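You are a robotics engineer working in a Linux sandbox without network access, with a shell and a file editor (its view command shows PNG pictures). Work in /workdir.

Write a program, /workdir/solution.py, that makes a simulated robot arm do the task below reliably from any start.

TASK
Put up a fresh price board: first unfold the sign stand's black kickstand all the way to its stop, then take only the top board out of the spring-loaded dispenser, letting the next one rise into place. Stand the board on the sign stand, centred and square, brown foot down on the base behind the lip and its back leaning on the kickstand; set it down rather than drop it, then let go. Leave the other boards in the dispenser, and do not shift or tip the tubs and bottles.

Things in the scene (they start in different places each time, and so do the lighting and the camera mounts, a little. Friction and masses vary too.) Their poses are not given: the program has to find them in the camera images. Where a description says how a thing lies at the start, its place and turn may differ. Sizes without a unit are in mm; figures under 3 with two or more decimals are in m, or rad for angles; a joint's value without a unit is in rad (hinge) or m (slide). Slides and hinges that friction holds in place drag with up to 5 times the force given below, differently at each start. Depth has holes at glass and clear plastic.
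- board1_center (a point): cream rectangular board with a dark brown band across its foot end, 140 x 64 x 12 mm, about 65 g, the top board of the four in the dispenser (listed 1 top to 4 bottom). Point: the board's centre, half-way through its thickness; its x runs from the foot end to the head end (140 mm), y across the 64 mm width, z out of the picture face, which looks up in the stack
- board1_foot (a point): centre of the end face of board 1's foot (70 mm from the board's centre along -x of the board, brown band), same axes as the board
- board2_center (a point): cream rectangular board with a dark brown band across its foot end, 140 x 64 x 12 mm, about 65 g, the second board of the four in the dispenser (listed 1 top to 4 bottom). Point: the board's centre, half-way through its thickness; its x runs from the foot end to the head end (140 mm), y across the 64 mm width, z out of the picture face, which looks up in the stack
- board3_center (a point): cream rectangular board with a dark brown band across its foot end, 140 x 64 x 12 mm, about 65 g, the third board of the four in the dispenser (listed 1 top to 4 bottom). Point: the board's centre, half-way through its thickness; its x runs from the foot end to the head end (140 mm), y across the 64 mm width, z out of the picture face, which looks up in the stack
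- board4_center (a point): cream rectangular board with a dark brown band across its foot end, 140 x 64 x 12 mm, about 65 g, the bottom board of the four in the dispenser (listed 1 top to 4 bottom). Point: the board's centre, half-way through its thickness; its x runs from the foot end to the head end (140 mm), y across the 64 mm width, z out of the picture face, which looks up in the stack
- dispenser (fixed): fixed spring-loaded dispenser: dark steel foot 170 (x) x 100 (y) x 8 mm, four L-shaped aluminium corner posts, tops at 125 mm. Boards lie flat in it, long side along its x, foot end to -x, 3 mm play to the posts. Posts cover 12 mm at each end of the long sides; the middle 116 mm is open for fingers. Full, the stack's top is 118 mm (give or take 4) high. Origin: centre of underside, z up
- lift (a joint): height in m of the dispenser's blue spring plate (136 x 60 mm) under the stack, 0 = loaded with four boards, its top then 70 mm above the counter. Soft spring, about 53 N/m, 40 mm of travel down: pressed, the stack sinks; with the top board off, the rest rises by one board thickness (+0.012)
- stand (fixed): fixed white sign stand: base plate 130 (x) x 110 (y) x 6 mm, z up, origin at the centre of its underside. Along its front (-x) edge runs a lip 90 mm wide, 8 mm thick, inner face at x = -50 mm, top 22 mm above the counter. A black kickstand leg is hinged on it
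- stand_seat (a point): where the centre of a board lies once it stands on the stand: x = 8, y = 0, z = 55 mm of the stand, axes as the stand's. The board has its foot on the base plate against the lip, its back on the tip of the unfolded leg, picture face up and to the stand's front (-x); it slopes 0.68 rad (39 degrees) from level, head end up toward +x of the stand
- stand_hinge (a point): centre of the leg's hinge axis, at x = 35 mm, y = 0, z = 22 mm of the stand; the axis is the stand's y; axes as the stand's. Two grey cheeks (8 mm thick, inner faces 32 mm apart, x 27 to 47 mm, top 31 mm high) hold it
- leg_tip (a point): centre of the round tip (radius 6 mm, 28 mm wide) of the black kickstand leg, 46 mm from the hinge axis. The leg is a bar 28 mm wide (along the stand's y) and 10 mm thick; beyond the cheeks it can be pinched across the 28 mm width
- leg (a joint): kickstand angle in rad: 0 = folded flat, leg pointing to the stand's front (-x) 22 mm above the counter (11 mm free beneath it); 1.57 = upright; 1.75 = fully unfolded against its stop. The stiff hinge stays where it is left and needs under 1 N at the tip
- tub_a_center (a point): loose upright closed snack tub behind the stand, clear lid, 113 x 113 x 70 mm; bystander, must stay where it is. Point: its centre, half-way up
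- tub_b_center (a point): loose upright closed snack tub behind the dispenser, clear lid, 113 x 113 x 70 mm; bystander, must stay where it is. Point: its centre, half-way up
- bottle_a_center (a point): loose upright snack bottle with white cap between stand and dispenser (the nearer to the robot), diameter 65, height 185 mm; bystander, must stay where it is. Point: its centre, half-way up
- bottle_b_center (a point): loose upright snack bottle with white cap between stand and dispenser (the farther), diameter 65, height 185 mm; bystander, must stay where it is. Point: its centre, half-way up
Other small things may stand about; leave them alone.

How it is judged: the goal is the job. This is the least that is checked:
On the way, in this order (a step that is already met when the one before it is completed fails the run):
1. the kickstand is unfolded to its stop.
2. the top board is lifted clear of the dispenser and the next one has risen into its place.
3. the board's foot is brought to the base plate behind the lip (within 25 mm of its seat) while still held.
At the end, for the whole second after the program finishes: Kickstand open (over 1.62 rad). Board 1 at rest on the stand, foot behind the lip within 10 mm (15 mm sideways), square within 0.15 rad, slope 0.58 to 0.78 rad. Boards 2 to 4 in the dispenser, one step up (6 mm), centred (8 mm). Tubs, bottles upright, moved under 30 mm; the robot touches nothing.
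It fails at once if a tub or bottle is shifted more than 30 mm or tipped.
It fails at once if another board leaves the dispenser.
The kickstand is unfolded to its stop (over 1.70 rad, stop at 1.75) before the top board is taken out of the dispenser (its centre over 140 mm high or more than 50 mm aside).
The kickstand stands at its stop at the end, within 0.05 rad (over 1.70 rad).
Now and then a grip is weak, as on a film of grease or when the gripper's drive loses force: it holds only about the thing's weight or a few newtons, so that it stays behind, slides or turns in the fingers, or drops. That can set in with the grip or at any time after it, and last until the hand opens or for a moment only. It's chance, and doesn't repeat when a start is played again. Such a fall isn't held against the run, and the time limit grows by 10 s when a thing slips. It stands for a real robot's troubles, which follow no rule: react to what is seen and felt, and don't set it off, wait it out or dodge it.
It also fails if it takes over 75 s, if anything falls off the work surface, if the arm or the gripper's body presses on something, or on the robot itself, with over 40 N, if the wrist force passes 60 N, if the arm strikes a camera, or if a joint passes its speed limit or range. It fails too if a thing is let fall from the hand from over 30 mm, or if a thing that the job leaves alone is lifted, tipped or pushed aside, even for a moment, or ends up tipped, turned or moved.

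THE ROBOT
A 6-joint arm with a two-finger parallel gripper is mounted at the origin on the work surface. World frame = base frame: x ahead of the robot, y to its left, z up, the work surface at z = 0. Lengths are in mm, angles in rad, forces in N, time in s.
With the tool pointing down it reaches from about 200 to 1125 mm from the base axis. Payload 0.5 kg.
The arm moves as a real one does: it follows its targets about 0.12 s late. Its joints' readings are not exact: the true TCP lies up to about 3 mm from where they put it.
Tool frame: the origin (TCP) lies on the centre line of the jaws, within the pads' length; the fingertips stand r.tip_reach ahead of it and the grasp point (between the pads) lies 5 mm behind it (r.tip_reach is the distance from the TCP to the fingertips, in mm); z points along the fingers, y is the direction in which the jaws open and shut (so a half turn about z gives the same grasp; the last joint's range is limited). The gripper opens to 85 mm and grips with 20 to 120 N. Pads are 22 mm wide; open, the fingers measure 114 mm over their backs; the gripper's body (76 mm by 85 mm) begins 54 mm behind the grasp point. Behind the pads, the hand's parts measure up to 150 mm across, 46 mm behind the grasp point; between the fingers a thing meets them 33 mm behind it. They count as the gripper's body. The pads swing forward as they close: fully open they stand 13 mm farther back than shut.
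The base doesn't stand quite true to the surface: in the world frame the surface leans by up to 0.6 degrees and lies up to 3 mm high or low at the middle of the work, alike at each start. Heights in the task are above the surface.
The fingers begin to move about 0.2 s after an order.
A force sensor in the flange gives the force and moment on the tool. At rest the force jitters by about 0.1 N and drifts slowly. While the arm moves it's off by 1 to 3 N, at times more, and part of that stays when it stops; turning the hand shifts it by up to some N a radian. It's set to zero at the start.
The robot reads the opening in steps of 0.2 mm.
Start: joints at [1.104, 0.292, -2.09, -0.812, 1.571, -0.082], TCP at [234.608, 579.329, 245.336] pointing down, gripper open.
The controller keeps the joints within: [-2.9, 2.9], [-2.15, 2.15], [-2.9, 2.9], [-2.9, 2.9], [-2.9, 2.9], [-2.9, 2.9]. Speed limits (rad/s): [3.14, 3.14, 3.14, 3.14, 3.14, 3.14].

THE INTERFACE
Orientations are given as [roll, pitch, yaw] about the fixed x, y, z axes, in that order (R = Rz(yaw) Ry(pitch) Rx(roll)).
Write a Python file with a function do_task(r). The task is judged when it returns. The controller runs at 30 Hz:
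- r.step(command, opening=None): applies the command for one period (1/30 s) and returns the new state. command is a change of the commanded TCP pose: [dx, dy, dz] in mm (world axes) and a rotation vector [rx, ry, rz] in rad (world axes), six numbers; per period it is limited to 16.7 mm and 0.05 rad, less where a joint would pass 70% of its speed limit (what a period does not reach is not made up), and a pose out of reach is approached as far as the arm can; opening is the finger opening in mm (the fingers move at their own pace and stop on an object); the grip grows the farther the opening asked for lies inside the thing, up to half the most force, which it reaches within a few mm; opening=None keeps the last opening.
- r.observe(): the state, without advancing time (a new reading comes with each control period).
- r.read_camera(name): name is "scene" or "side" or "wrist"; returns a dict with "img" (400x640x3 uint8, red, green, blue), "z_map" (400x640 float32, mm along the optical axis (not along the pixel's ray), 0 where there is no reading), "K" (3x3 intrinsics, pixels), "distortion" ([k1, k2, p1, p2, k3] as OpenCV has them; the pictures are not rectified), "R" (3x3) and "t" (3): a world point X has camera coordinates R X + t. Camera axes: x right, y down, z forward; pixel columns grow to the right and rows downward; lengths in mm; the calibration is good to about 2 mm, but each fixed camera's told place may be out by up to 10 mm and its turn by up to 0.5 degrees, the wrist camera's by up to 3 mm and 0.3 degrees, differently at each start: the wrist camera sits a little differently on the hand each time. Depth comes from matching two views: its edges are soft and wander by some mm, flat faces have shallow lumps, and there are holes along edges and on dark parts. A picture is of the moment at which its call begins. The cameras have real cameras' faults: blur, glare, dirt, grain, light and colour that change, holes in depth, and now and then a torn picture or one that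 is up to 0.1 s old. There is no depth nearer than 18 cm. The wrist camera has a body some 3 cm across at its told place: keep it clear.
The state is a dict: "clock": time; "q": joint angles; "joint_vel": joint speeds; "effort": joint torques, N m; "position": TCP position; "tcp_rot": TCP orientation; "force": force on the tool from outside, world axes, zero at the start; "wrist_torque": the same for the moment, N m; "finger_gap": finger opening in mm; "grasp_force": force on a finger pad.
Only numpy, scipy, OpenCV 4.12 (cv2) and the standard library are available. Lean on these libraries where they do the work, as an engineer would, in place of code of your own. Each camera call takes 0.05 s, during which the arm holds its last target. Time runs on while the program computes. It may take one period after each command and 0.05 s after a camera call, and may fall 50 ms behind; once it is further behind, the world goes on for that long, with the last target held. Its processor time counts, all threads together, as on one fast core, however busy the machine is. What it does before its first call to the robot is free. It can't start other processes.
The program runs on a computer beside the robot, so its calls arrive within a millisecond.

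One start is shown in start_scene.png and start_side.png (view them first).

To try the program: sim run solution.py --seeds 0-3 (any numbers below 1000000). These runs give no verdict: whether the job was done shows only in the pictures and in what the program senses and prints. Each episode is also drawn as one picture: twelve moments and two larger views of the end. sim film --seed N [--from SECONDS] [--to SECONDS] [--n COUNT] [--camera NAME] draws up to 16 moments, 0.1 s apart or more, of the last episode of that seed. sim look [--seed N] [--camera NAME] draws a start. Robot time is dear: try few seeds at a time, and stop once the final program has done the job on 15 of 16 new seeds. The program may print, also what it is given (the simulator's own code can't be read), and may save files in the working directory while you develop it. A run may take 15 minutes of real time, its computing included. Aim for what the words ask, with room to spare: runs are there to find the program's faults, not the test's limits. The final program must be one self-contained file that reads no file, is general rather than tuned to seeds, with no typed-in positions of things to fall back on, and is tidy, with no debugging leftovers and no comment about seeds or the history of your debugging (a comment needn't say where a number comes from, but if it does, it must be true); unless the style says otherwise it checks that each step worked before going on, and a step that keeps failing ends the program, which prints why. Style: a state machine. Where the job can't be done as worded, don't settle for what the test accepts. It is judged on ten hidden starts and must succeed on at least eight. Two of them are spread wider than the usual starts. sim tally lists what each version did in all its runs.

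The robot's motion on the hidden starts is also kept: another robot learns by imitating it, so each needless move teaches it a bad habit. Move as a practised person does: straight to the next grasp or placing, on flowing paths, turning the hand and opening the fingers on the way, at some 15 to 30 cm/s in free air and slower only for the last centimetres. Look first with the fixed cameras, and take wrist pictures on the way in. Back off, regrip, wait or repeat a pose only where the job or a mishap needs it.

View /workdir/start_scene.png

View /workdir/start_side.png

```bash
cd /workdir; ls -la; sim --help; sim run --help; sim look --help; sim film --help; nproc; python3 -c "import matplotlib; print(matplotlib.__version__)"
```

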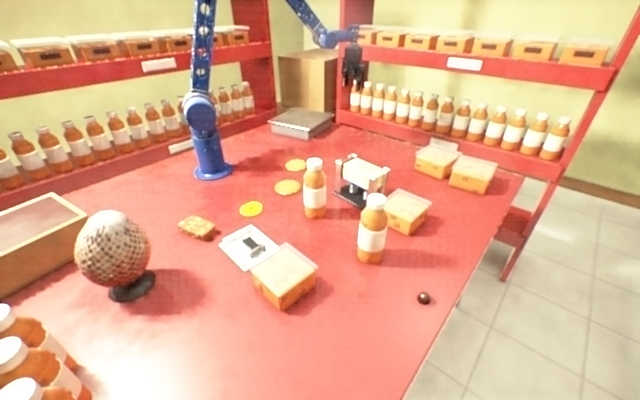

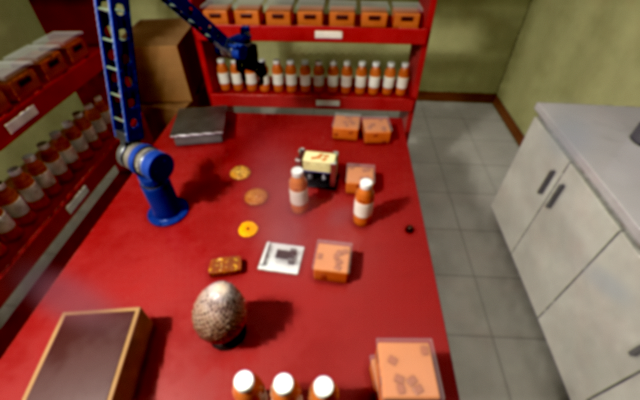

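```text
total 644
drwxr-xr-x  3 agent agent   4096 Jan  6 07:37 .
drwxr-xr-x 23 root  root    4096 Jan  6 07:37 ..
drwxr-xr-x  2 agent agent   4096 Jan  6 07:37 pics
-rw-r--r--  1 agent agent 319163 Jan  1  1970 start_scene.png
-rw-r--r--  1 agent agent 325187 Jan  1  1970 start_side.png
usage: sim [-h] {run,look,film,tally} ...

positional arguments:
  {run,look,film,tally}

options:
  -h, --help            show this help message and exit
usage: sim run [-h] [--seeds SEEDS] [--film] program

positional arguments:
  program

options:
  -h, --help     show this help message and exit
  --seeds SEEDS
  --film
usage: sim look [-h] [--seed SEED] [--camera CAMERA]

options:
  -h, --help       show this help message and exit
  --seed SEED
  --camera CAMERA
usage: sim film [-h] [--seed SEED] [--from START] [--to STOP] [--n N]
                [--camera CAMERA]

options:
  -h, --help       show this help message and exit
  --seed SEED
  --from START
  --to STOP
  --n N
  --camera CAMERA
4
Traceback (most recent call last):
  File "<string>", line 1, in <module>
    import matplotlib; print(matplotlib.__version__)
    ^^^^^^^^^^^^^^^^^
ModuleNotFoundError: No module named 'matplotlib'
```

```bash
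cd /workdir; mkdir -p dev; cat > dev/probe0.py <<'E'
import numpy as np, pickle, os, glob
def do_task(r):
    d={n:r.read_camera(n) for n in ("scene","side","wrist")}
    d['s']=r.observe()
    n=len(glob.glob('/workdir/dev/p0_*.pkl'))
    pickle.dump(d,open(f'/workdir/dev/p0_{n}.pkl','wb'))
    np.set_printoptions(precision=3,suppress=True)
    print(n,d['s'],r.tip_reach,[a for a in dir(r) if a[0]!='_'])
    for k in ("scene","side","wrist"):
        c=d[k];print(k,c['K'].ravel(),c['distortion'],-np.array(c['R']).T@c['t'],np.array(c['R']).ravel())
E
sim run dev/probe0.py --seeds 0-5; ls dev pics
```

```text
seed 0: ran (1.45 s)
  peaks (forces smoothed over 0.04 s; joint_speed as a share of its limit): {'wrist_N': 0.05, 'joint_speed': 0.0}
  printed:
    2 {'clock': 0.15, 'q': array([ 1.104,  0.293, -2.092, -0.811,  1.571, -0.082]), 'joint_vel': array([ 0.001, -0.002, -0.003,  0.002,  0.001, -0.001]), 'effort': array([ -0.069, -23.437,   9.252,  -1.748,  -0.01 ,  -0.017]), 'position': array([234.245, 578.598, 244.151]), 'tcp_rot': array([-3.141,  0.003,  1.186]), 'force': array([ 0.037,  0.093, -0.073]), 'wrist_torque': array([ 0.008, -0.005, -0.003]), 'grasp_force': 0.0, 'finger_gap': 85.32000000000001} 14.0 ['MotionError', 'observe', 'read_camera', 'step', 'tip_reach']
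    scene [291.411   0.    320.622   0.    291.233 203.589   0.      0.      1.   ] [0. 0. 0. 0. 0.] [ 957.582 -514.304  587.746] [ 0.796  0.605 -0.008  0.372 -0.499 -0.783 -0.478  0.62  -0.622]
    side [334.286   0.    321.5     0.    334.286 205.5     0.      0.      1.   ] [-0.03  0.    0.    0.    0.  ] [ 633.387 -832.995  888.585] [ 0.998  0.055 -0.005  0.035 -0.703 -0.711 -0.042  0.709 -0.704]
    wrist [359.622   0.    319.5     0.    360.911 199.5     0.      0.      1.   ] [-0.065  0.06   0.     0.     0.   ] [246.444 663.254 373.238] [ 0.927 -0.374 -0.    -0.354 -0.878  0.323 -0.121 -0.299 -0.946]
seed 1: ran (1.45 s)
  peaks (forces smoothed over 0.04 s; joint_speed as a share of its limit): {'wrist_N': 0.05, 'joint_speed': 0.0}
  printed:
    3 {'clock': 0.15, 'q': array([ 1.104,  0.293, -2.092, -0.811,  1.571, -0.082]), 'joint_vel': array([-0.002, -0.002, -0.001, -0.001, -0.002,  0.002]), 'effort': array([ -0.14 , -23.474,   9.292,  -1.746,   0.004,   0.032]), 'position': array([234.239, 578.586, 244.138]), 'tcp_rot': array([-3.141,  0.003,  1.186]), 'force': array([0.024, 0.043, 0.029]), 'wrist_torque': array([-0.002,  0.003, -0.003]), 'grasp_force': 0.0, 'finger_gap': 85.32000000000001} 14.0 ['MotionError', 'observe', 'read_camera', 'step', 'tip_reach']
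    scene [291.411   0.    320.622   0.    291.233 203.589   0.      0.      1.   ] [0. 0. 0. 0. 0.] [ 962.19  -536.99   547.163] [ 0.806  0.592 -0.001  0.343 -0.47  -0.813 -0.482  0.655 -0.582]
    side [334.286   0.    321.5     0.    334.286 205.5     0.      0.      1.   ] [-0.03  0.    0.    0.    0.  ] [ 632.834 -818.67   904.5  ] [ 0.999  0.029 -0.03  -0.    -0.715 -0.7   -0.041  0.699 -0.714]
    wrist [359.622   0.    319.5     0.    360.911 199.5     0.      0.      1.   ] [-0.065  0.06   0.     0.     0.   ] [246.446 663.253 373.239] [ 0.927 -0.374 -0.    -0.354 -0.878  0.323 -0.121 -0.299 -0.946]
seed 2: ran (1.45 s)
  peaks (forces smoothed over 0.04 s; joint_speed as a share of its limit): {'wrist_N': 0.05, 'joint_speed': 0.0}
  printed:
    1 {'clock': 0.15, 'q': array([ 1.104,  0.293, -2.092, -0.811,  1.571, -0.082]), 'joint_vel': array([-0.002, -0.001,  0.001,  0.001,  0.003, -0.   ]), 'effort': array([ -0.135, -23.5  ,   9.267,  -1.772,  -0.014,  -0.035]), 'position': array([234.231, 578.597, 244.128]), 'tcp_rot': array([-3.141,  0.003,  1.186]), 'force': array([-0.089, -0.011, -0.031]), 'wrist_torque': array([ 0.003,  0.002, -0.007]), 'grasp_force': 0.0, 'finger_gap': 85.32000000000001} 14.0 ['MotionError', 'observe', 'read_camera', 'step', 'tip_reach']
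    scene [291.411   0.    320.622   0.    291.233 203.589   0.      0.      1.   ] [0. 0. 0. 0. 0.] [ 974.857 -503.624  568.441] [ 0.788  0.616 -0.028  0.366 -0.504 -0.783 -0.496  0.606 -0.622]
    side [334.286   0.    321.5     0.    334.286 205.5     0.      0.      1.   ] [-0.03  0.    0.    0.    0.  ] [ 631.178 -813.028  927.397] [ 0.999  0.038  0.004  0.031 -0.73  -0.683 -0.023  0.682 -0.731]
    wrist [359.622   0.    319.5     0.    360.911 199.5     0.      0.      1.   ] [-0.065  0.06   0.     0.     0.   ] [246.446 663.253 373.239] [ 0.927 -0.374 -0.    -0.354 -0.878  0.323 -0.121 -0.299 -0.946]
seed 3: ran (1.45 s)
  peaks (forces smoothed over 0.04 s; joint_speed as a share of its limit): {'wrist_N': 0.05, 'joint_speed': 0.0}
  printed:
    0 {'clock': 0.15, 'q': array([ 1.104,  0.293, -2.092, -0.811,  1.571, -0.082]), 'joint_vel': array([-0.002,  0.001,  0.001,  0.001,  0.004, -0.002]), 'effort': array([ -0.136, -23.483,   9.274,  -1.786,   0.001,   0.011]), 'position': array([234.233, 578.598, 244.131]), 'tcp_rot': array([-3.141,  0.003,  1.186]), 'force': array([-0.081, -0.047, -0.093]), 'wrist_torque': array([-0.002, -0.01 ,  0.004]), 'grasp_force': 0.0, 'finger_gap': 85.32000000000001} 14.0 ['MotionError', 'observe', 'read_camera', 'step', 'tip_reach']
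    scene [291.411   0.    320.622   0.    291.233 203.589   0.      0.      1.   ] [0. 0. 0. 0. 0.] [ 976.001 -519.537  570.99 ] [ 0.789  0.614 -0.014  0.373 -0.496 -0.784 -0.488  0.614 -0.621]
    side [334.286   0.    321.5     0.    334.286 205.5     0.      0.      1.   ] [-0.03  0.    0.    0.    0.  ] [ 612.865 -805.294  891.206] [ 0.999  0.046 -0.     0.033 -0.715 -0.698 -0.032  0.697 -0.716]
    wrist [359.622   0.    319.5     0.    360.911 199.5     0.      0.      1.   ] [-0.065  0.06   0.     0.     0.   ] [246.444 663.253 373.239] [ 0.927 -0.374 -0.    -0.354 -0.878  0.323 -0.121 -0.299 -0.946]
seed 4: ran (1.45 s)
  peaks (forces smoothed over 0.04 s; joint_speed as a share of its limit): {'wrist_N': 0.05, 'joint_speed': 0.0}
  printed:
    4 {'clock': 0.15, 'q': array([ 1.104,  0.293, -2.092, -0.811,  1.571, -0.082]), 'joint_vel': array([ 0.003, -0.   ,  0.003, -0.   ,  0.002,  0.001]), 'effort': array([ -0.099, -23.466,   9.296,  -1.738,   0.002,   0.012]), 'position': array([234.221, 578.6  , 244.144]), 'tcp_rot': array([-3.141,  0.003,  1.186]), 'force': array([ 0.237, -0.092,  0.183]), 'wrist_torque': array([ 0.004, -0.004,  0.004]), 'grasp_force': 0.0, 'finger_gap': 85.32000000000001} 14.0 ['MotionError', 'observe', 'read_camera', 'step', 'tip_reach']
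    scene [291.411   0.    320.622   0.    291.233 203.589   0.      0.      1.   ] [0. 0. 0. 0. 0.] [ 972.27  -495.742  574.414] [ 0.779  0.627 -0.023  0.359 -0.476 -0.803 -0.514  0.617 -0.596]
    side [334.286   0.    321.5     0.    334.286 205.5     0.      0.      1.   ] [-0.03  0.    0.    0.    0.  ] [ 648.06  -848.251  918.951] [ 0.995  0.101 -0.01   0.064 -0.706 -0.706 -0.078  0.701 -0.708]
    wrist [359.622   0.    319.5     0.    360.911 199.5     0.      0.      1.   ] [-0.065  0.06   0.     0.     0.   ] [246.449 663.259 373.255] [ 0.927 -0.374 -0.    -0.354 -0.878  0.323 -0.121 -0.299 -0.947]
seed 5: ran (1.45 s)
  peaks (forces smoothed over 0.04 s; joint_speed as a share of its limit): {'wrist_N': 0.05, 'joint_speed': 0.0}
  printed:
    5 {'clock': 0.15, 'q': array([ 1.104,  0.293, -2.092, -0.811,  1.571, -0.082]), 'joint_vel': array([ 0.001, -0.001, -0.001,  0.004,  0.004, -0.001]), 'effort': array([ -0.115, -23.483,   9.279,  -1.771,  -0.019,   0.004]), 'position': array([234.226, 578.597, 244.147]), 'tcp_rot': array([-3.141,  0.003,  1.186]), 'force': array([-0.127, -0.226,  0.113]), 'wrist_torque': array([-0.008, -0.006, -0.001]), 'grasp_force': 0.0, 'finger_gap': 85.32000000000001} 14.0 ['MotionError', 'observe', 'read_camera', 'step', 'tip_reach']
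    scene [291.411   0.    320.622   0.    291.233 203.589   0.      0.      1.   ] [0. 0. 0. 0. 0.] [ 965.817 -524.763  573.445] [ 0.801  0.599  0.004  0.366 -0.485 -0.794 -0.474  0.638 -0.608]
    side [334.286   0.    321.5     0.    334.286 205.5     0.      0.      1.   ] [-0.03  0.    0.    0.    0.  ] [ 613.011 -821.587  910.877] [ 0.999  0.025 -0.025 -0.    -0.705 -0.709 -0.035  0.709 -0.704]
    wrist [359.622   0.    319.5     0.    360.911 199.5     0.      0.      1.   ] [-0.065  0.06   0.     0.     0.   ] [246.445 663.254 373.238] [ 0.927 -0.374 -0.    -0.354 -0.878  0.323 -0.121 -0.299 -0.946]
6 run
dev:
p0_0.pkl
p0_1.pkl
p0_2.pkl
p0_3.pkl
p0_4.pkl
p0_5.pkl
probe0.py

pics:
```

```bash
cd /workdir; cat > dev/util.py <<'E'
import numpy as np, cv2, pickle
np.set_printoptions(precision=2,suppress=True,linewidth=160)
def cloud(c):
    K=np.array(c['K']);u,v=np.meshgrid(np.arange(640.),np.arange(400.))
    n=cv2.undistortPoints(np.stack([u,v],-1).reshape(-1,1,2),K,np.array(c['distortion'])).reshape(400,640,2)
    z=c['z_map'];P=np.dstack([n*z[...,None],z])
    return (P-np.array(c['t']))@np.array(c['R']), z>0
def top(c,x0=200,x1=900,y0=-400,y1=400,res=2.):
    P,ok=cloud(c);P=P[ok];col=c['img'][ok]
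    W=int((x1-x0)/res);H=int((y1-y0)/res)
    k=P[:,2]<230;P=P[k];col=col[k];o=np.argsort(P[:,2]);P=P[o];col=col[o]
    im=np.zeros((H,W,3),np.uint8);h=np.zeros((H,W),np.uint8)
    i=((y1-P[:,1])/res).astype(int);j=((P[:,0]-x0)/res).astype(int)
    for a in (0,1):
      for b in (0,1):
        k=(i+a>=0)&(i+a<H)&(j+b>=0)&(j+b<W)
        im[i[k]+a,j[k]+b]=col[k][:,::-1];h[i[k]+a,j[k]+b]=np.clip(P[k,2]*1.2+20,1,255)
    hc=cv2.applyColorMap(h,cv2.COLORMAP_TURBO);hc[h==0]=0
    return im,hc
E
cd dev; python3 -c "
from util import *
rows=[];cr=[]
for i in range(6):
    d=pickle.load(open(f'p0_{i}.pkl','rb'))
    rows.append(np.hstack(top(d['scene'])+top(d['side'])))
    cr.append(np.hstack([cv2.resize(d[k]['img'][110:330,180:460,::-1],None,fx=1.7,fy=1.7) for k in ('scene','side')]))
cv2.imwrite('a.png',np.vstack(rows[:3]));cv2.imwrite('b.png',np.vstack([np.hstack(cr[i:i+2]) for i in (0,2,4)]))
cv2.imwrite('c.png',d['wrist']['img'][...,::-1])
"
```

View /workdir/dev/a.png

View /workdir/dev/b.png

View /workdir/dev/c.png

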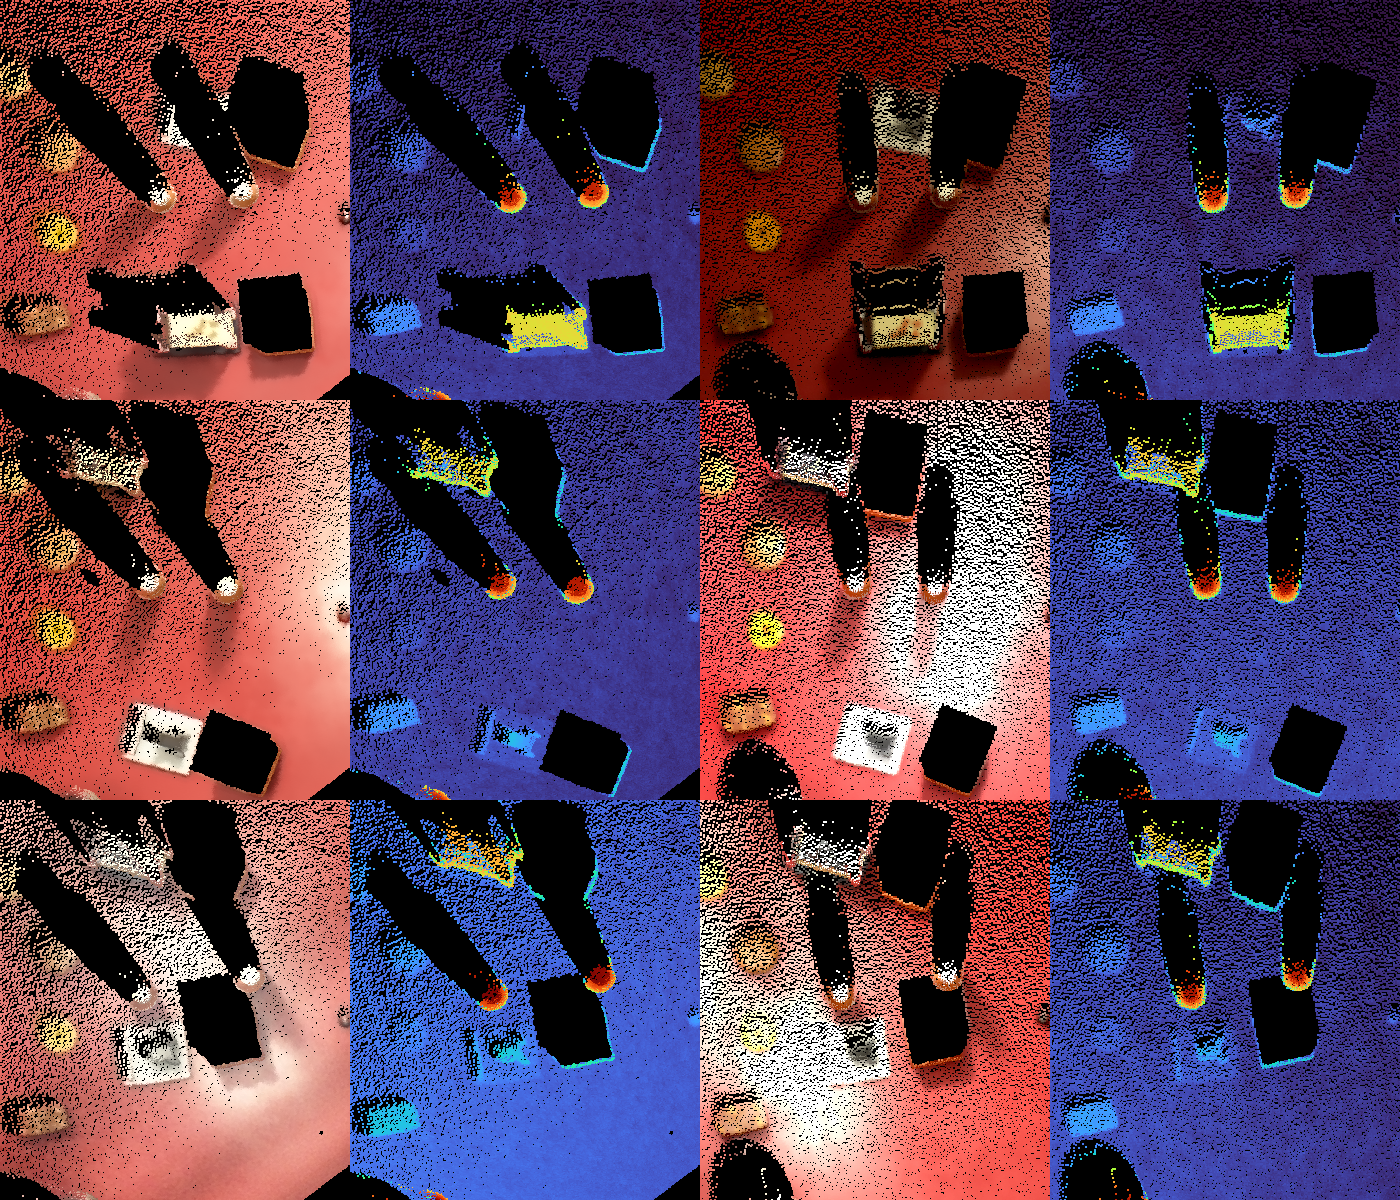

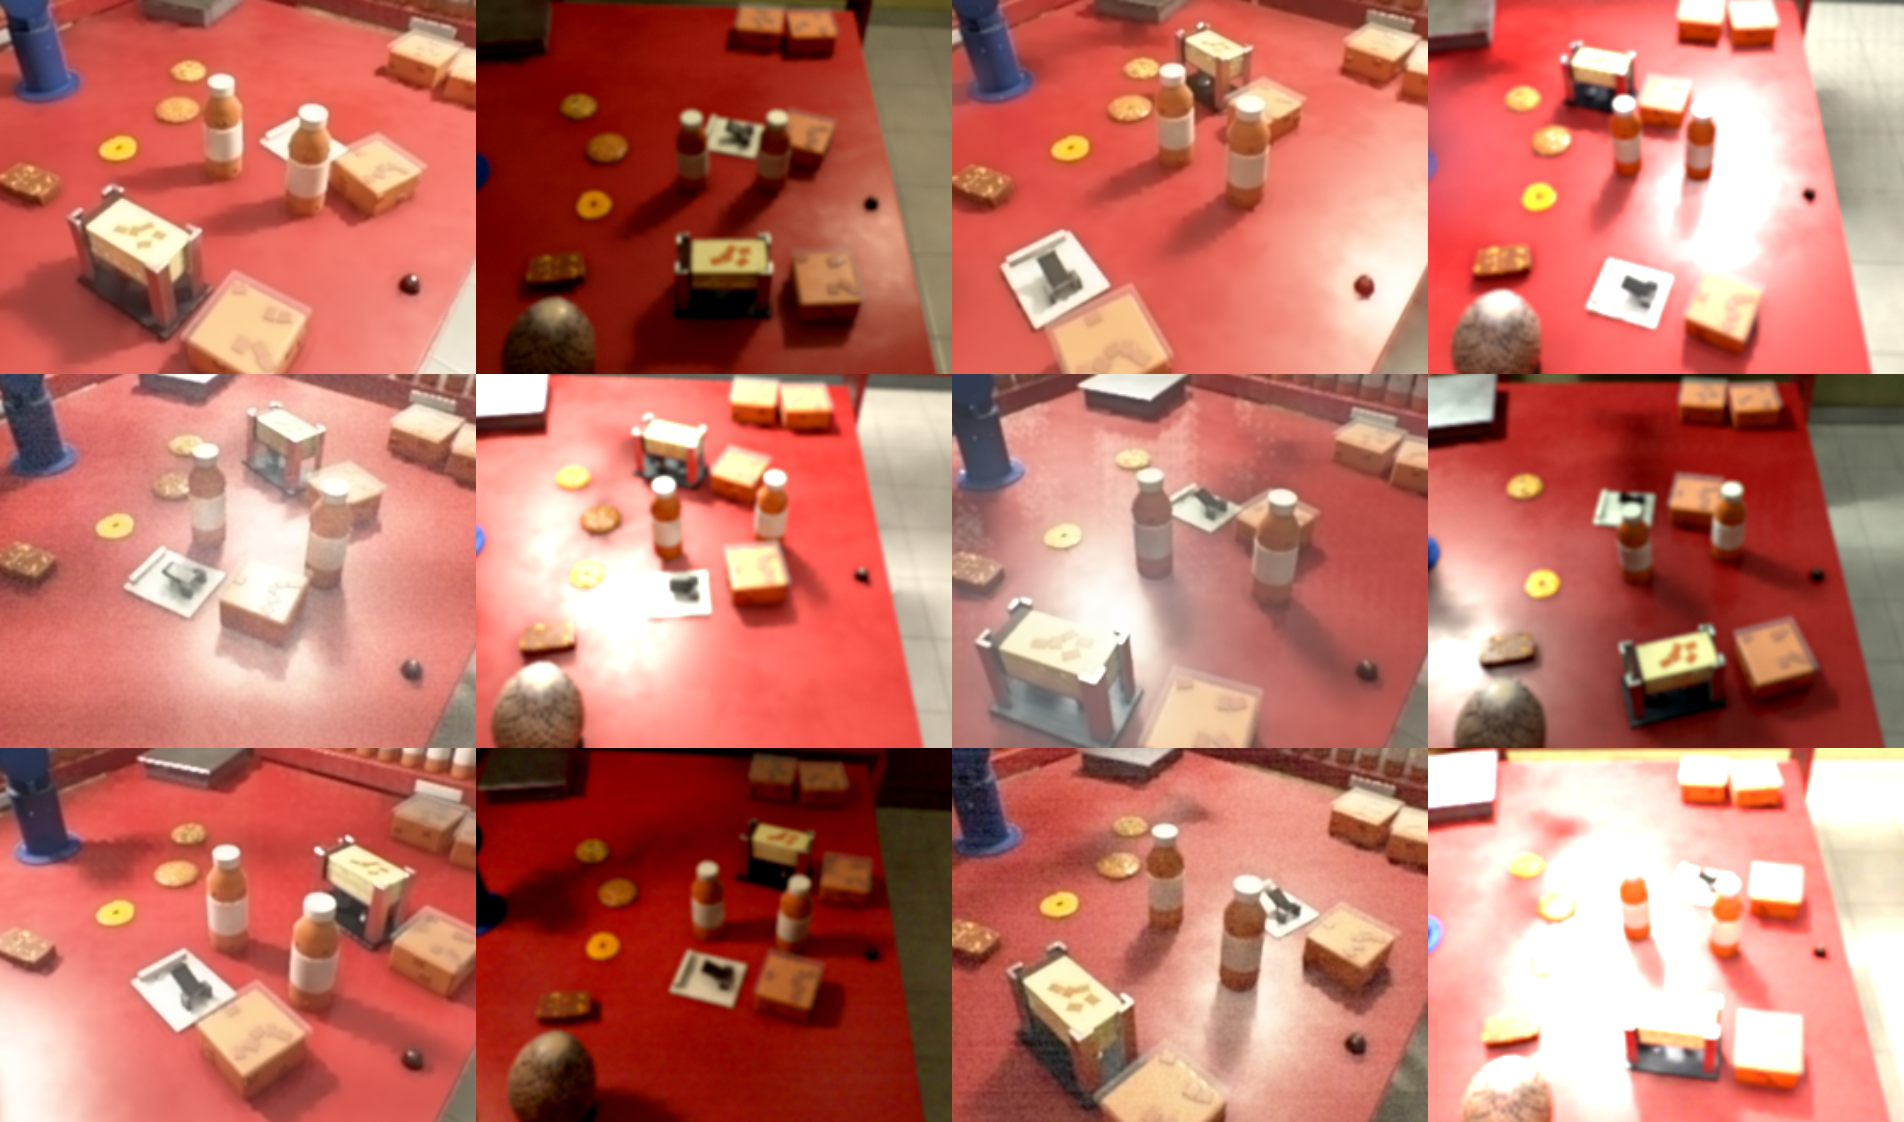

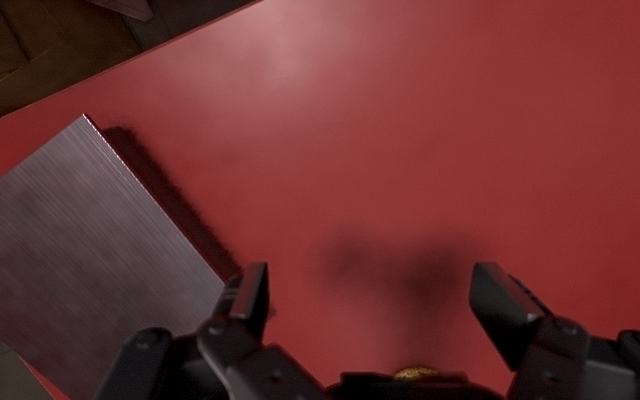

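```bash
cd /workdir; cat > dev/probe0.py <<'E'
import numpy as np, pickle, os
def do_task(r):
    d={n:r.read_camera(n) for n in ("scene","side","wrist")}
    d['s']=r.observe()
    n=int(abs(d['scene']['t'][0])*1000)%100000
    pickle.dump(d,open(f'/workdir/dev/p0_{n}.pkl','wb'))
    print(n)
E
sim run dev/probe0.py --seeds 6-19 | grep -v -e peaks -e printed | paste - -; cd dev;  python3 -c "
from util import *
import glob
cr=[];w=[]
for f in sorted(glob.glob('p0_*.pkl')):
    d=pickle.load(open(f,'rb'))
    cr.append(np.hstack([d[k]['img'][110:330,200:440,::-1] for k in ('scene','side')]))
    w.append(d['wrist']['img'][200:400,160:600,::-1])
cv2.imwrite('b.png',np.vstack([np.hstack(cr[i:i+4]) for i in range(0,20,4)]))
cv2.imwrite('c.png',np.vstack([np.hstack(w[i:i+4]) for i in range(0,20,4)]))
"
```

View /workdir/dev/b.png

View /workdir/dev/c.png

```text
seed 6: ran (1.45 s)	    57670
seed 7: ran (1.45 s)	    59748
seed 8: ran (1.45 s)	    17428
seed 9: ran (1.45 s)	    70214
seed 10: ran (1.45 s)	    89871
seed 11: ran (1.45 s)	    21102
seed 12: ran (1.45 s)	    42119
seed 13: ran (1.45 s)	    29101
seed 14: ran (1.45 s)	    67192
seed 15: ran (1.45 s)	    72281
seed 16: ran (1.45 s)	    70157
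seed 17: ran (1.45 s)	    39437
seed 18: ran (1.45 s)	    37556
seed 19: ran (1.45 s)	    37141
14 run
```

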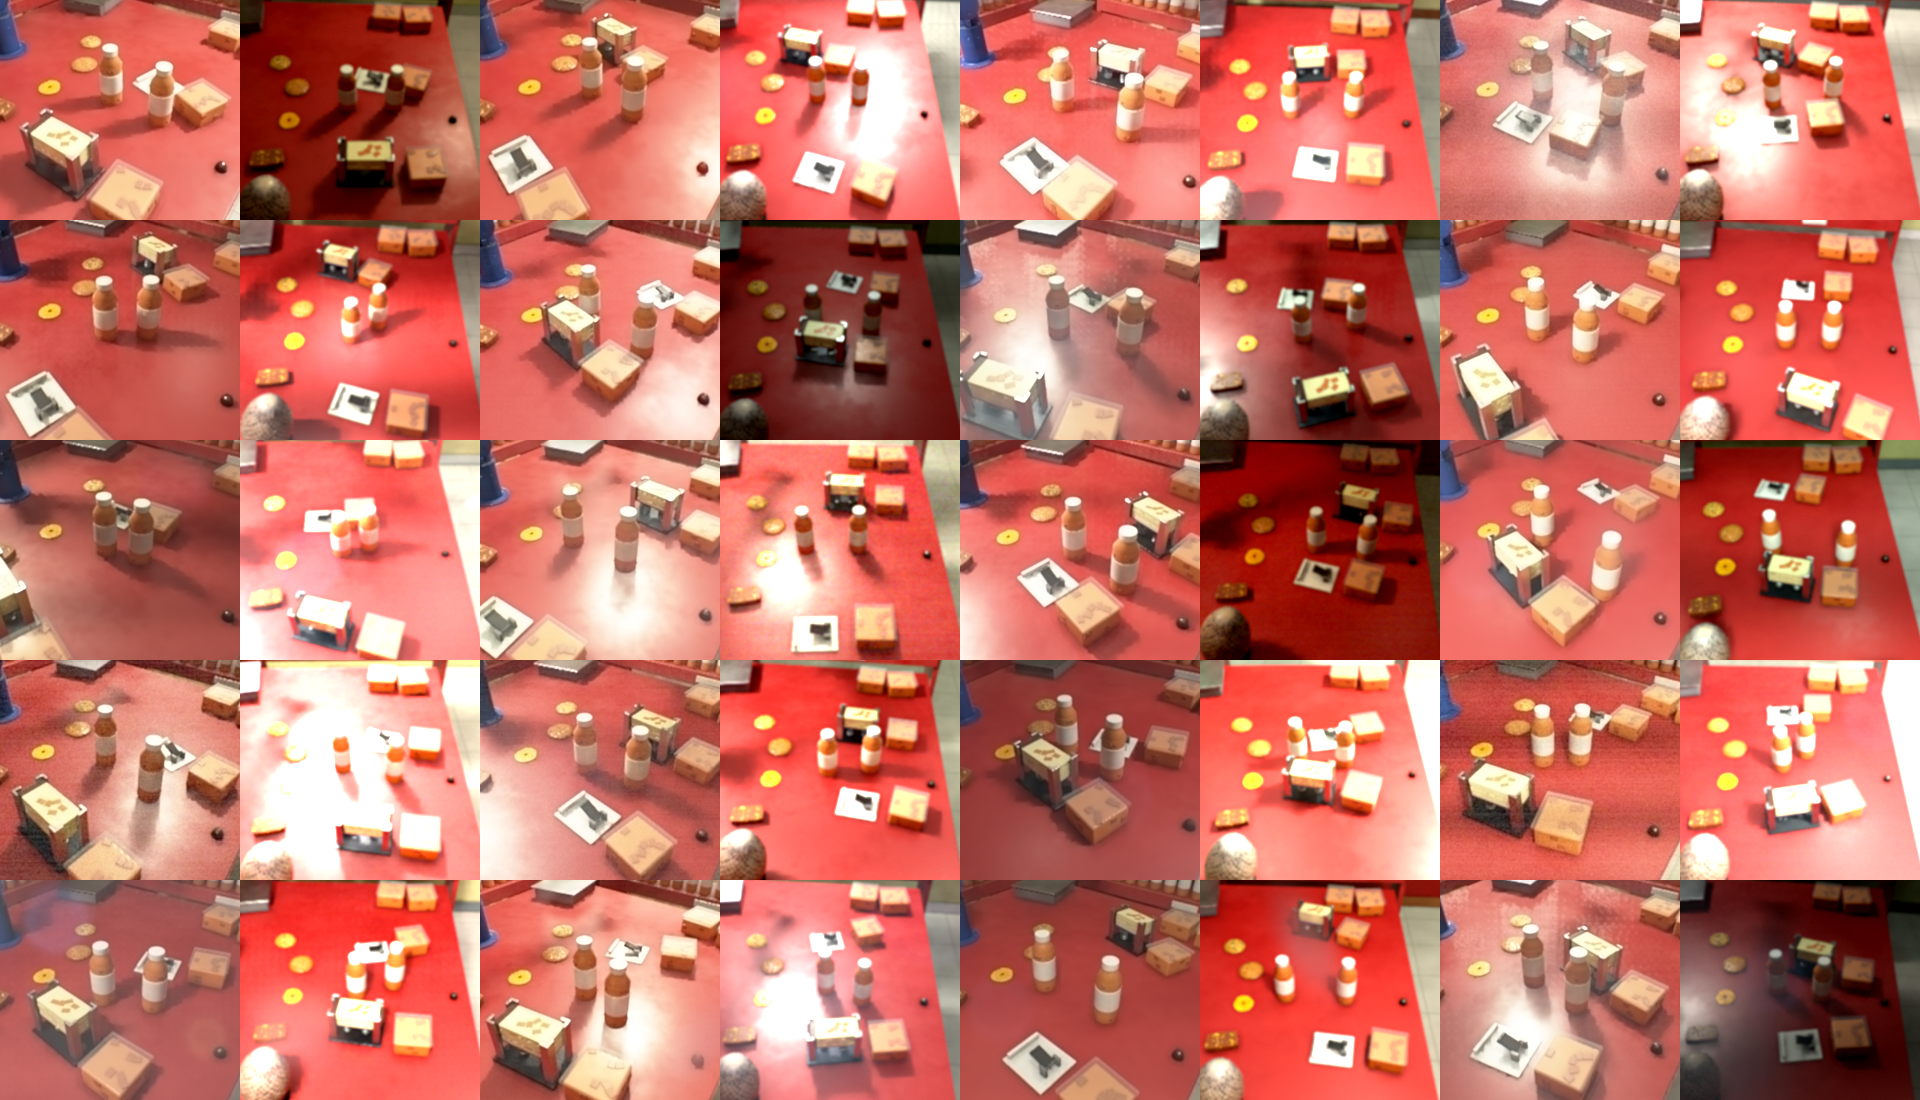

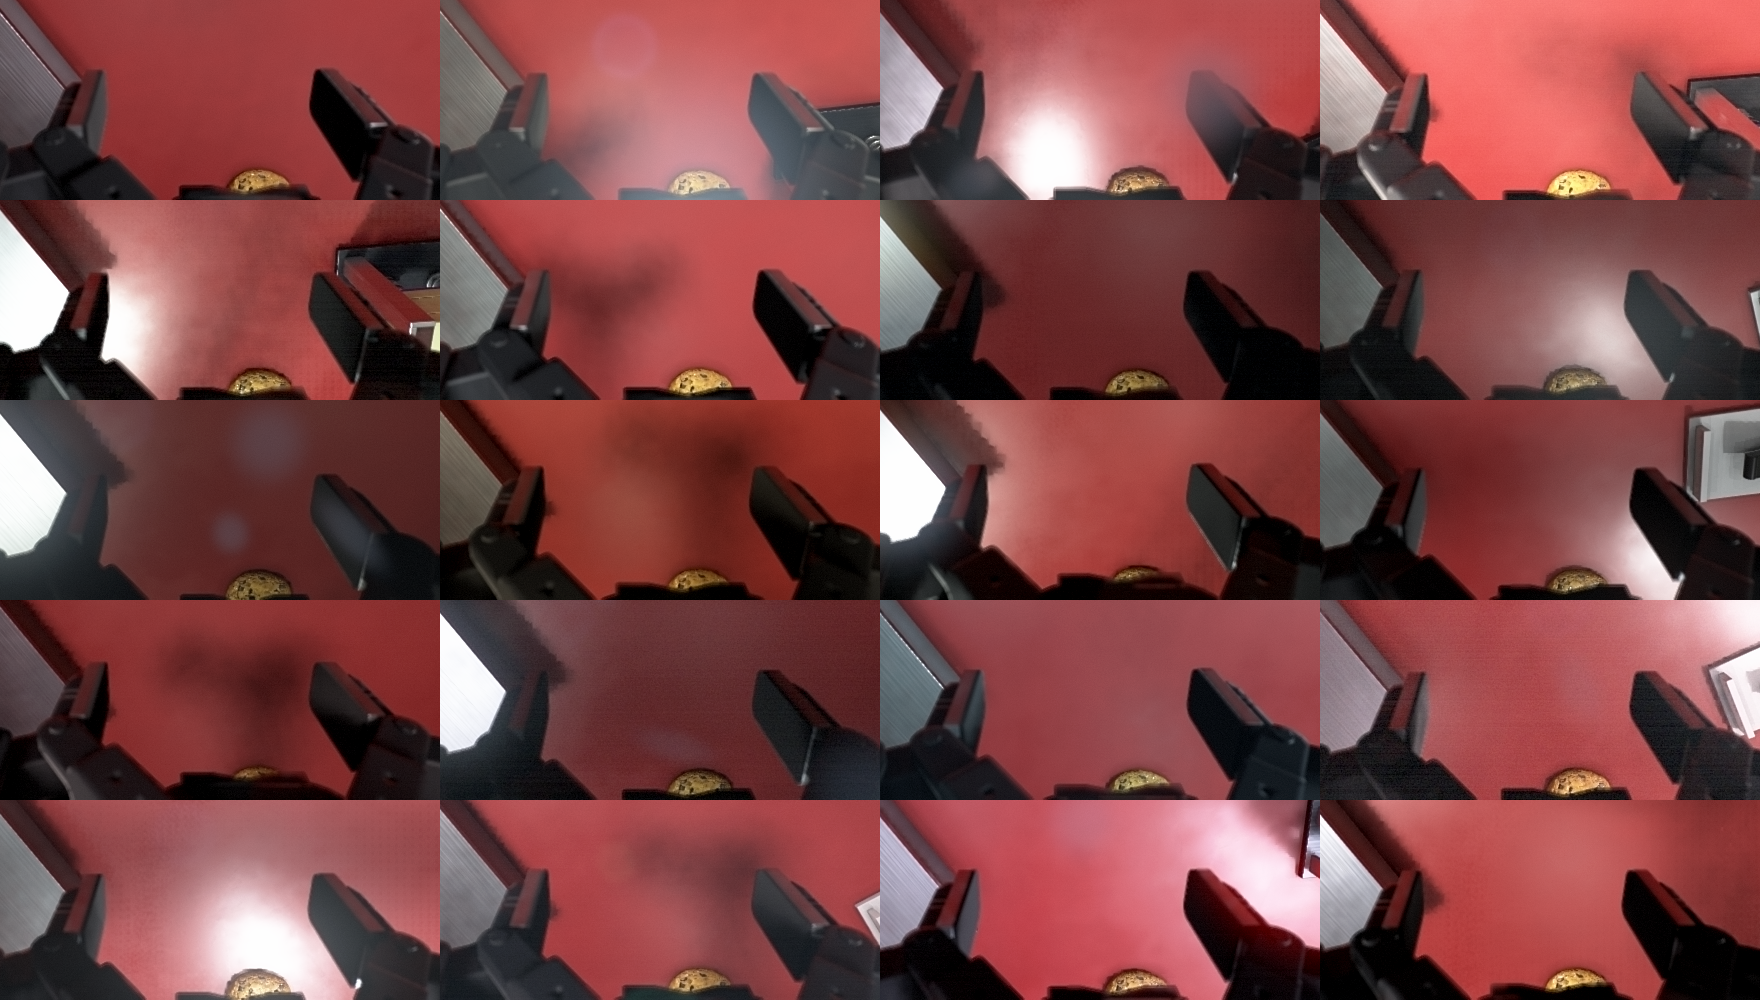

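```bash
cd /workdir/dev; cat > vis1.py <<'E'
import functools
import cv2
import numpy as np
from scipy import ndimage, optimize
from scipy.spatial.transform import Rotation
cv2.setNumThreads(1)

SEARCH = (250.0, 880.0, -500.0, 500.0)
CELL = 5.0

def rot_z(a):
    c, s = np.cos(a), np.sin(a)
    return np.array([[c, -s, 0], [s, c, 0], [0, 0, 1.0]])

@functools.lru_cache(maxsize=None)
def pixel_rays(intrinsics, distortion):
    u, v = np.meshgrid(np.arange(0, 640.0, 2), np.arange(0, 400.0, 2))
    xy = cv2.undistortPoints(np.dstack([u, v]).reshape(-1, 1, 2), np.reshape(intrinsics, (3, 3)), np.array(distortion))
    return np.dstack([xy.reshape(200, 320, 2), np.ones((200, 320))])

class View:
    def __init__(self, shot):
        self.img, self.depth = shot["img"], shot["z_map"]
        self.K, self.dist = np.array(shot["K"], float), np.array(shot["distortion"], float)
        self.R = np.array(shot["R"], float)
        self.eye = -self.R.T @ np.array(shot["t"], float)
    def project(self, points):
        c = (points - self.eye) @ self.R.T
        xy = c[..., :2] / np.maximum(c[..., 2:], 1.0)
        r2 = np.minimum((xy ** 2).sum(-1, keepdims=True), 2.0)
        k1, k2, _, _, k3 = self.dist
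        return xy * (1 + r2 * (k1 + r2 * (k2 + r2 * k3))) * self.K[[0, 1], [0, 1]] + self.K[:2, 2]
    def cloud(self):
        z = self.depth[::2, ::2]
        rays = pixel_rays(tuple(self.K.ravel()), tuple(self.dist))
        return (rays * z[..., None]) @ self.R + self.eye, z > 0

def sample(image, uv, outside=0):
    uv = uv.astype(np.float32)
    return cv2.remap(image, uv[..., 0], uv[..., 1], cv2.INTER_LINEAR, borderValue=outside)

def fit_plane(points, tolerances=(12, 6, 3)):
    A = np.c_[points[:, :2], np.ones(len(points))]
    plane = np.array([0, 0, np.median(points[:, 2])])
    for tol in tolerances:
        near = np.abs(points[:, 2] - A @ plane) < tol
        plane = np.linalg.lstsq(A[near], points[near, 2], rcond=None)[0]
    return plane

GRID = np.dstack(np.meshgrid(np.arange(SEARCH[0], SEARCH[1], CELL), np.arange(SEARCH[2], SEARCH[3], CELL)))

def box_kernel(length, width, yaw, centre=(0,0), half=20):
    g = np.arange(-half, half + 1) * CELL
    xy = (np.dstack(np.meshgrid(g, g)) - centre) @ rot_z(yaw)[:2, :2]
    return (np.abs(xy) <= (length / 2, width / 2)).all(-1).astype(np.float32)

def correlate(image, kernel):
    return cv2.filter2D(image, -1, kernel, borderType=cv2.BORDER_CONSTANT)

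def occupancy(points):
    ij = np.round((points[:, :2] - GRID[0, 0]) / CELL).astype(int)
    ij = ij[((ij >= 0) & (ij < GRID.shape[1::-1])).all(1)]
    m = np.zeros(GRID.shape[:2], np.float32)
    m[ij[:, 1], ij[:, 0]] = 1
    return m

def survey(views):
    pts=[]; score=0
    yaws = np.arange(-45, 45, 15) * np.pi / 180
    for view in views:
        P, ok = view.cloud()
        inside = ok & (P[..., 0] > SEARCH[0]) & (P[..., 0] < SEARCH[1]) & (P[..., 1] > SEARCH[2]) & (P[..., 1] < SEARCH[3])
        plane = fit_plane(P[inside & (np.abs(P[..., 2]) < 40)][::5], (20, 10, 5))
        h = P[..., 2] - P[..., :2] @ plane[:2] - plane[2]
        pts.append(np.c_[P[inside][:, :2], h[inside]])
        uv = view.project(np.dstack([GRID, GRID @ plane[:2] + plane[2] + 6]))
        hole = cv2.morphologyEx((~ok).astype(np.uint8), cv2.MORPH_OPEN, np.ones((7, 7), np.uint8)) > 0
        hidden = cv2.dilate(((ok & (np.abs(h) > 40)) | hole).astype(np.float32), np.ones((2, 2), np.uint8))
        seen = (sample(hidden, uv / 2, 1) < 0.3).astype(np.float32)
        white = sample(view.img, uv)[..., 1:].min(-1).astype(np.float32)
        white = np.log(white + 25); white-=white.mean()
        away = GRID.mean((0, 1)) - view.eye[:2]
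        shift = away * 16 / view.eye[2]
        maps = []
        for yaw in yaws:
            window = box_kernel(170, 150, yaw)
            t = window * 0.3 + 0.7 * box_kernel(130, 110, yaw)
            t -= 0.9 * box_kernel(55, 35, yaw, shift + rot_z(yaw)[:2, 0] * 15)
            n = correlate(seen, window) + 1
            st, sw = correlate(seen, t), correlate(seen * white, window)
            cov = correlate(seen * white, t) - st * sw / n
            vt = correlate(seen, t * t) - st * st / n
            vw = correlate(seen * white ** 2, window) - sw * sw / n + 0.01 * n
            maps.append(cov / np.sqrt(np.maximum(vt, 1) * vw) * np.sqrt(n / window.sum()))
        score = score + np.array(maps)
    pts = np.vstack(pts)
    cands=[]
    for _ in range(3):
        k, i, j = np.unravel_index(score.argmax(), score.shape)
        cands.append([*GRID[i, j], yaws[k], score.max()])
        score[:, np.linalg.norm(GRID - GRID[i, j], axis=-1) < 100] = -1
    level = cv2.morphologyEx(occupancy(pts[np.abs(pts[:, 2] - 118) < 13]), cv2.MORPH_CLOSE, np.ones((3, 3), np.uint8))
    tall = cv2.dilate(occupancy(pts[pts[:, 2] > 145]), np.ones((5, 5), np.uint8))
    ys = np.arange(-90, 90, 15) * np.pi / 180
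    s = np.array([correlate(level - 2*tall, (b := box_kernel(150, 72, y)) / b.sum()) for y in ys])
    k, i, j = np.unravel_index(s.argmax(), s.shape)
    disp=[*GRID[i, j], ys[k], s.max()]
    caps = pts[(pts[:,2]>165)&(pts[:,2]<200)]
    lab,n=ndimage.label(cv2.dilate(occupancy(caps),np.ones((3,3),np.uint8)))
    bottles=[[*GRID[lab==i].mean(0),(lab==i).sum()] for i in range(1,n+1)]
    return np.array(cands), np.array(disp), np.array(bottles), plane
E
python3 -c "
from util import *
from vis1 import *
import glob,time
for f in sorted(glob.glob('p0_*.pkl')):
    d=pickle.load(open(f,'rb'));t=time.process_time()
    c,dd,b,pl=survey([View(d['scene']),View(d['side'])])
    b=b[b[:,2]>30]
    print(f,c[0],c[1,3].round(2),dd,b[np.argsort(np.linalg.norm(b[:,:2]-c[0,:2],axis=1))[0]]-[*c[0,:2],0],np.linalg.norm(b[:,:2]-dd[:2],axis=1).min().round(),round(time.process_time()-t,2))
"
```

```text
p0_0.pkl [600.   155.    -0.26   0.9 ] 0.6 [ 595.   -260.      0.      0.92] [  84.84 -136.58   95.  ] 284.0 0.16
p0_1.pkl [ 540.   -280.     -0.26    1.29] 0.61 [415.   265.    -0.26   0.86] [-173.95 -158.27  371.  ] 247.0 0.13
p0_17428.pkl [ 580.   -230.      0.      1.46] 0.68 [525.   210.     0.26   0.85] [-97.41 217.78 106.  ] 226.0 0.13
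p0_2.pkl [ 505.   -105.      0.      0.93] 0.56 [460.   290.    -0.26   0.87] [-26.46 123.59  99.  ] 272.0 0.13
p0_21102.pkl [ 560.   -310.     -0.26    1.26] 0.61 [425.   335.    -0.26   0.83] [-199.62 -139.01  352.  ] 355.0 0.13
p0_29101.pkl [585.   290.    -0.26   1.  ] 0.62 [520.   -90.    -0.26   0.94] [-107.37 -255.88   97.  ] 131.0 0.14
p0_3.pkl [470.   165.     0.     1.04] 0.52 [ 600.   -315.      0.26    0.97] [  43.01 -197.57  113.  ] 275.0 0.14
p0_37141.pkl [520.   270.     0.     1.11] 0.52 [ 605.   -295.     -0.26    0.96] [ -11.25 -305.92   76.  ] 276.0 0.14
p0_37556.pkl [425.   145.     0.     1.05] 0.6 [ 480.   -335.     -0.26    0.94] [  96.21 -167.77  103.  ] 315.0 0.14
p0_39437.pkl [ 520.   -355.      0.      1.24] 0.57 [590.   250.     0.     0.84] [-63.68 340.44 114.  ] 268.0 0.14
p0_4.pkl [ 550.   -130.     -0.26    1.39] 0.56 [670.   200.    -0.26   0.91] [-13.69 129.42 103.  ] 230.0 0.14
p0_42119.pkl [450.   375.     0.     1.19] 0.64 [ 545.   -155.     -0.26    0.94] [  31.76 -362.93  111.  ] 179.0 0.14
p0_5.pkl [795.   -40.     0.26   0.7 ] 0.63 [ 585.   -275.     -0.26    0.93] [-103.07   15.92  114.  ] 273.0 0.14
p0_57670.pkl [ 640.   -145.      0.      1.35] 0.62 [615.   200.     0.     0.87] [ 34.16 180.76 119.  ] 175.0 0.14
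p0_59748.pkl [575.   165.     0.26   1.1 ] 0.69 [ 525.   -105.     -0.26    0.89] [-100.89 -112.32   95.  ] 166.0 0.15
p0_67192.pkl [480.   330.     0.     1.02] 0.57 [ 560.   -210.      0.26    0.96] [ 106.52 -234.39  115.  ] 230.0 0.14
p0_70157.pkl [595.   190.     0.26   1.12] 0.46 [ 565.   -205.      0.      0.95] [  88.32 -175.24  104.  ] 160.0 0.14
p0_70214.pkl [505.   275.     0.26   0.91] 0.63 [ 585.   -250.      0.26    0.9 ] [  26.38 -274.34   98.  ] 230.0 0.15
p0_72281.pkl [ 635.   -240.      0.      1.58] 0.55 [550.   365.    -0.26   0.81] [ 48.18 210.4   99.  ] 403.0 0.13
p0_89871.pkl [ 600.   -230.      0.26    1.03] 0.59 [620.   115.    -0.26   0.93] [ 63.94 208.47 108.  ] 143.0 0.15
```

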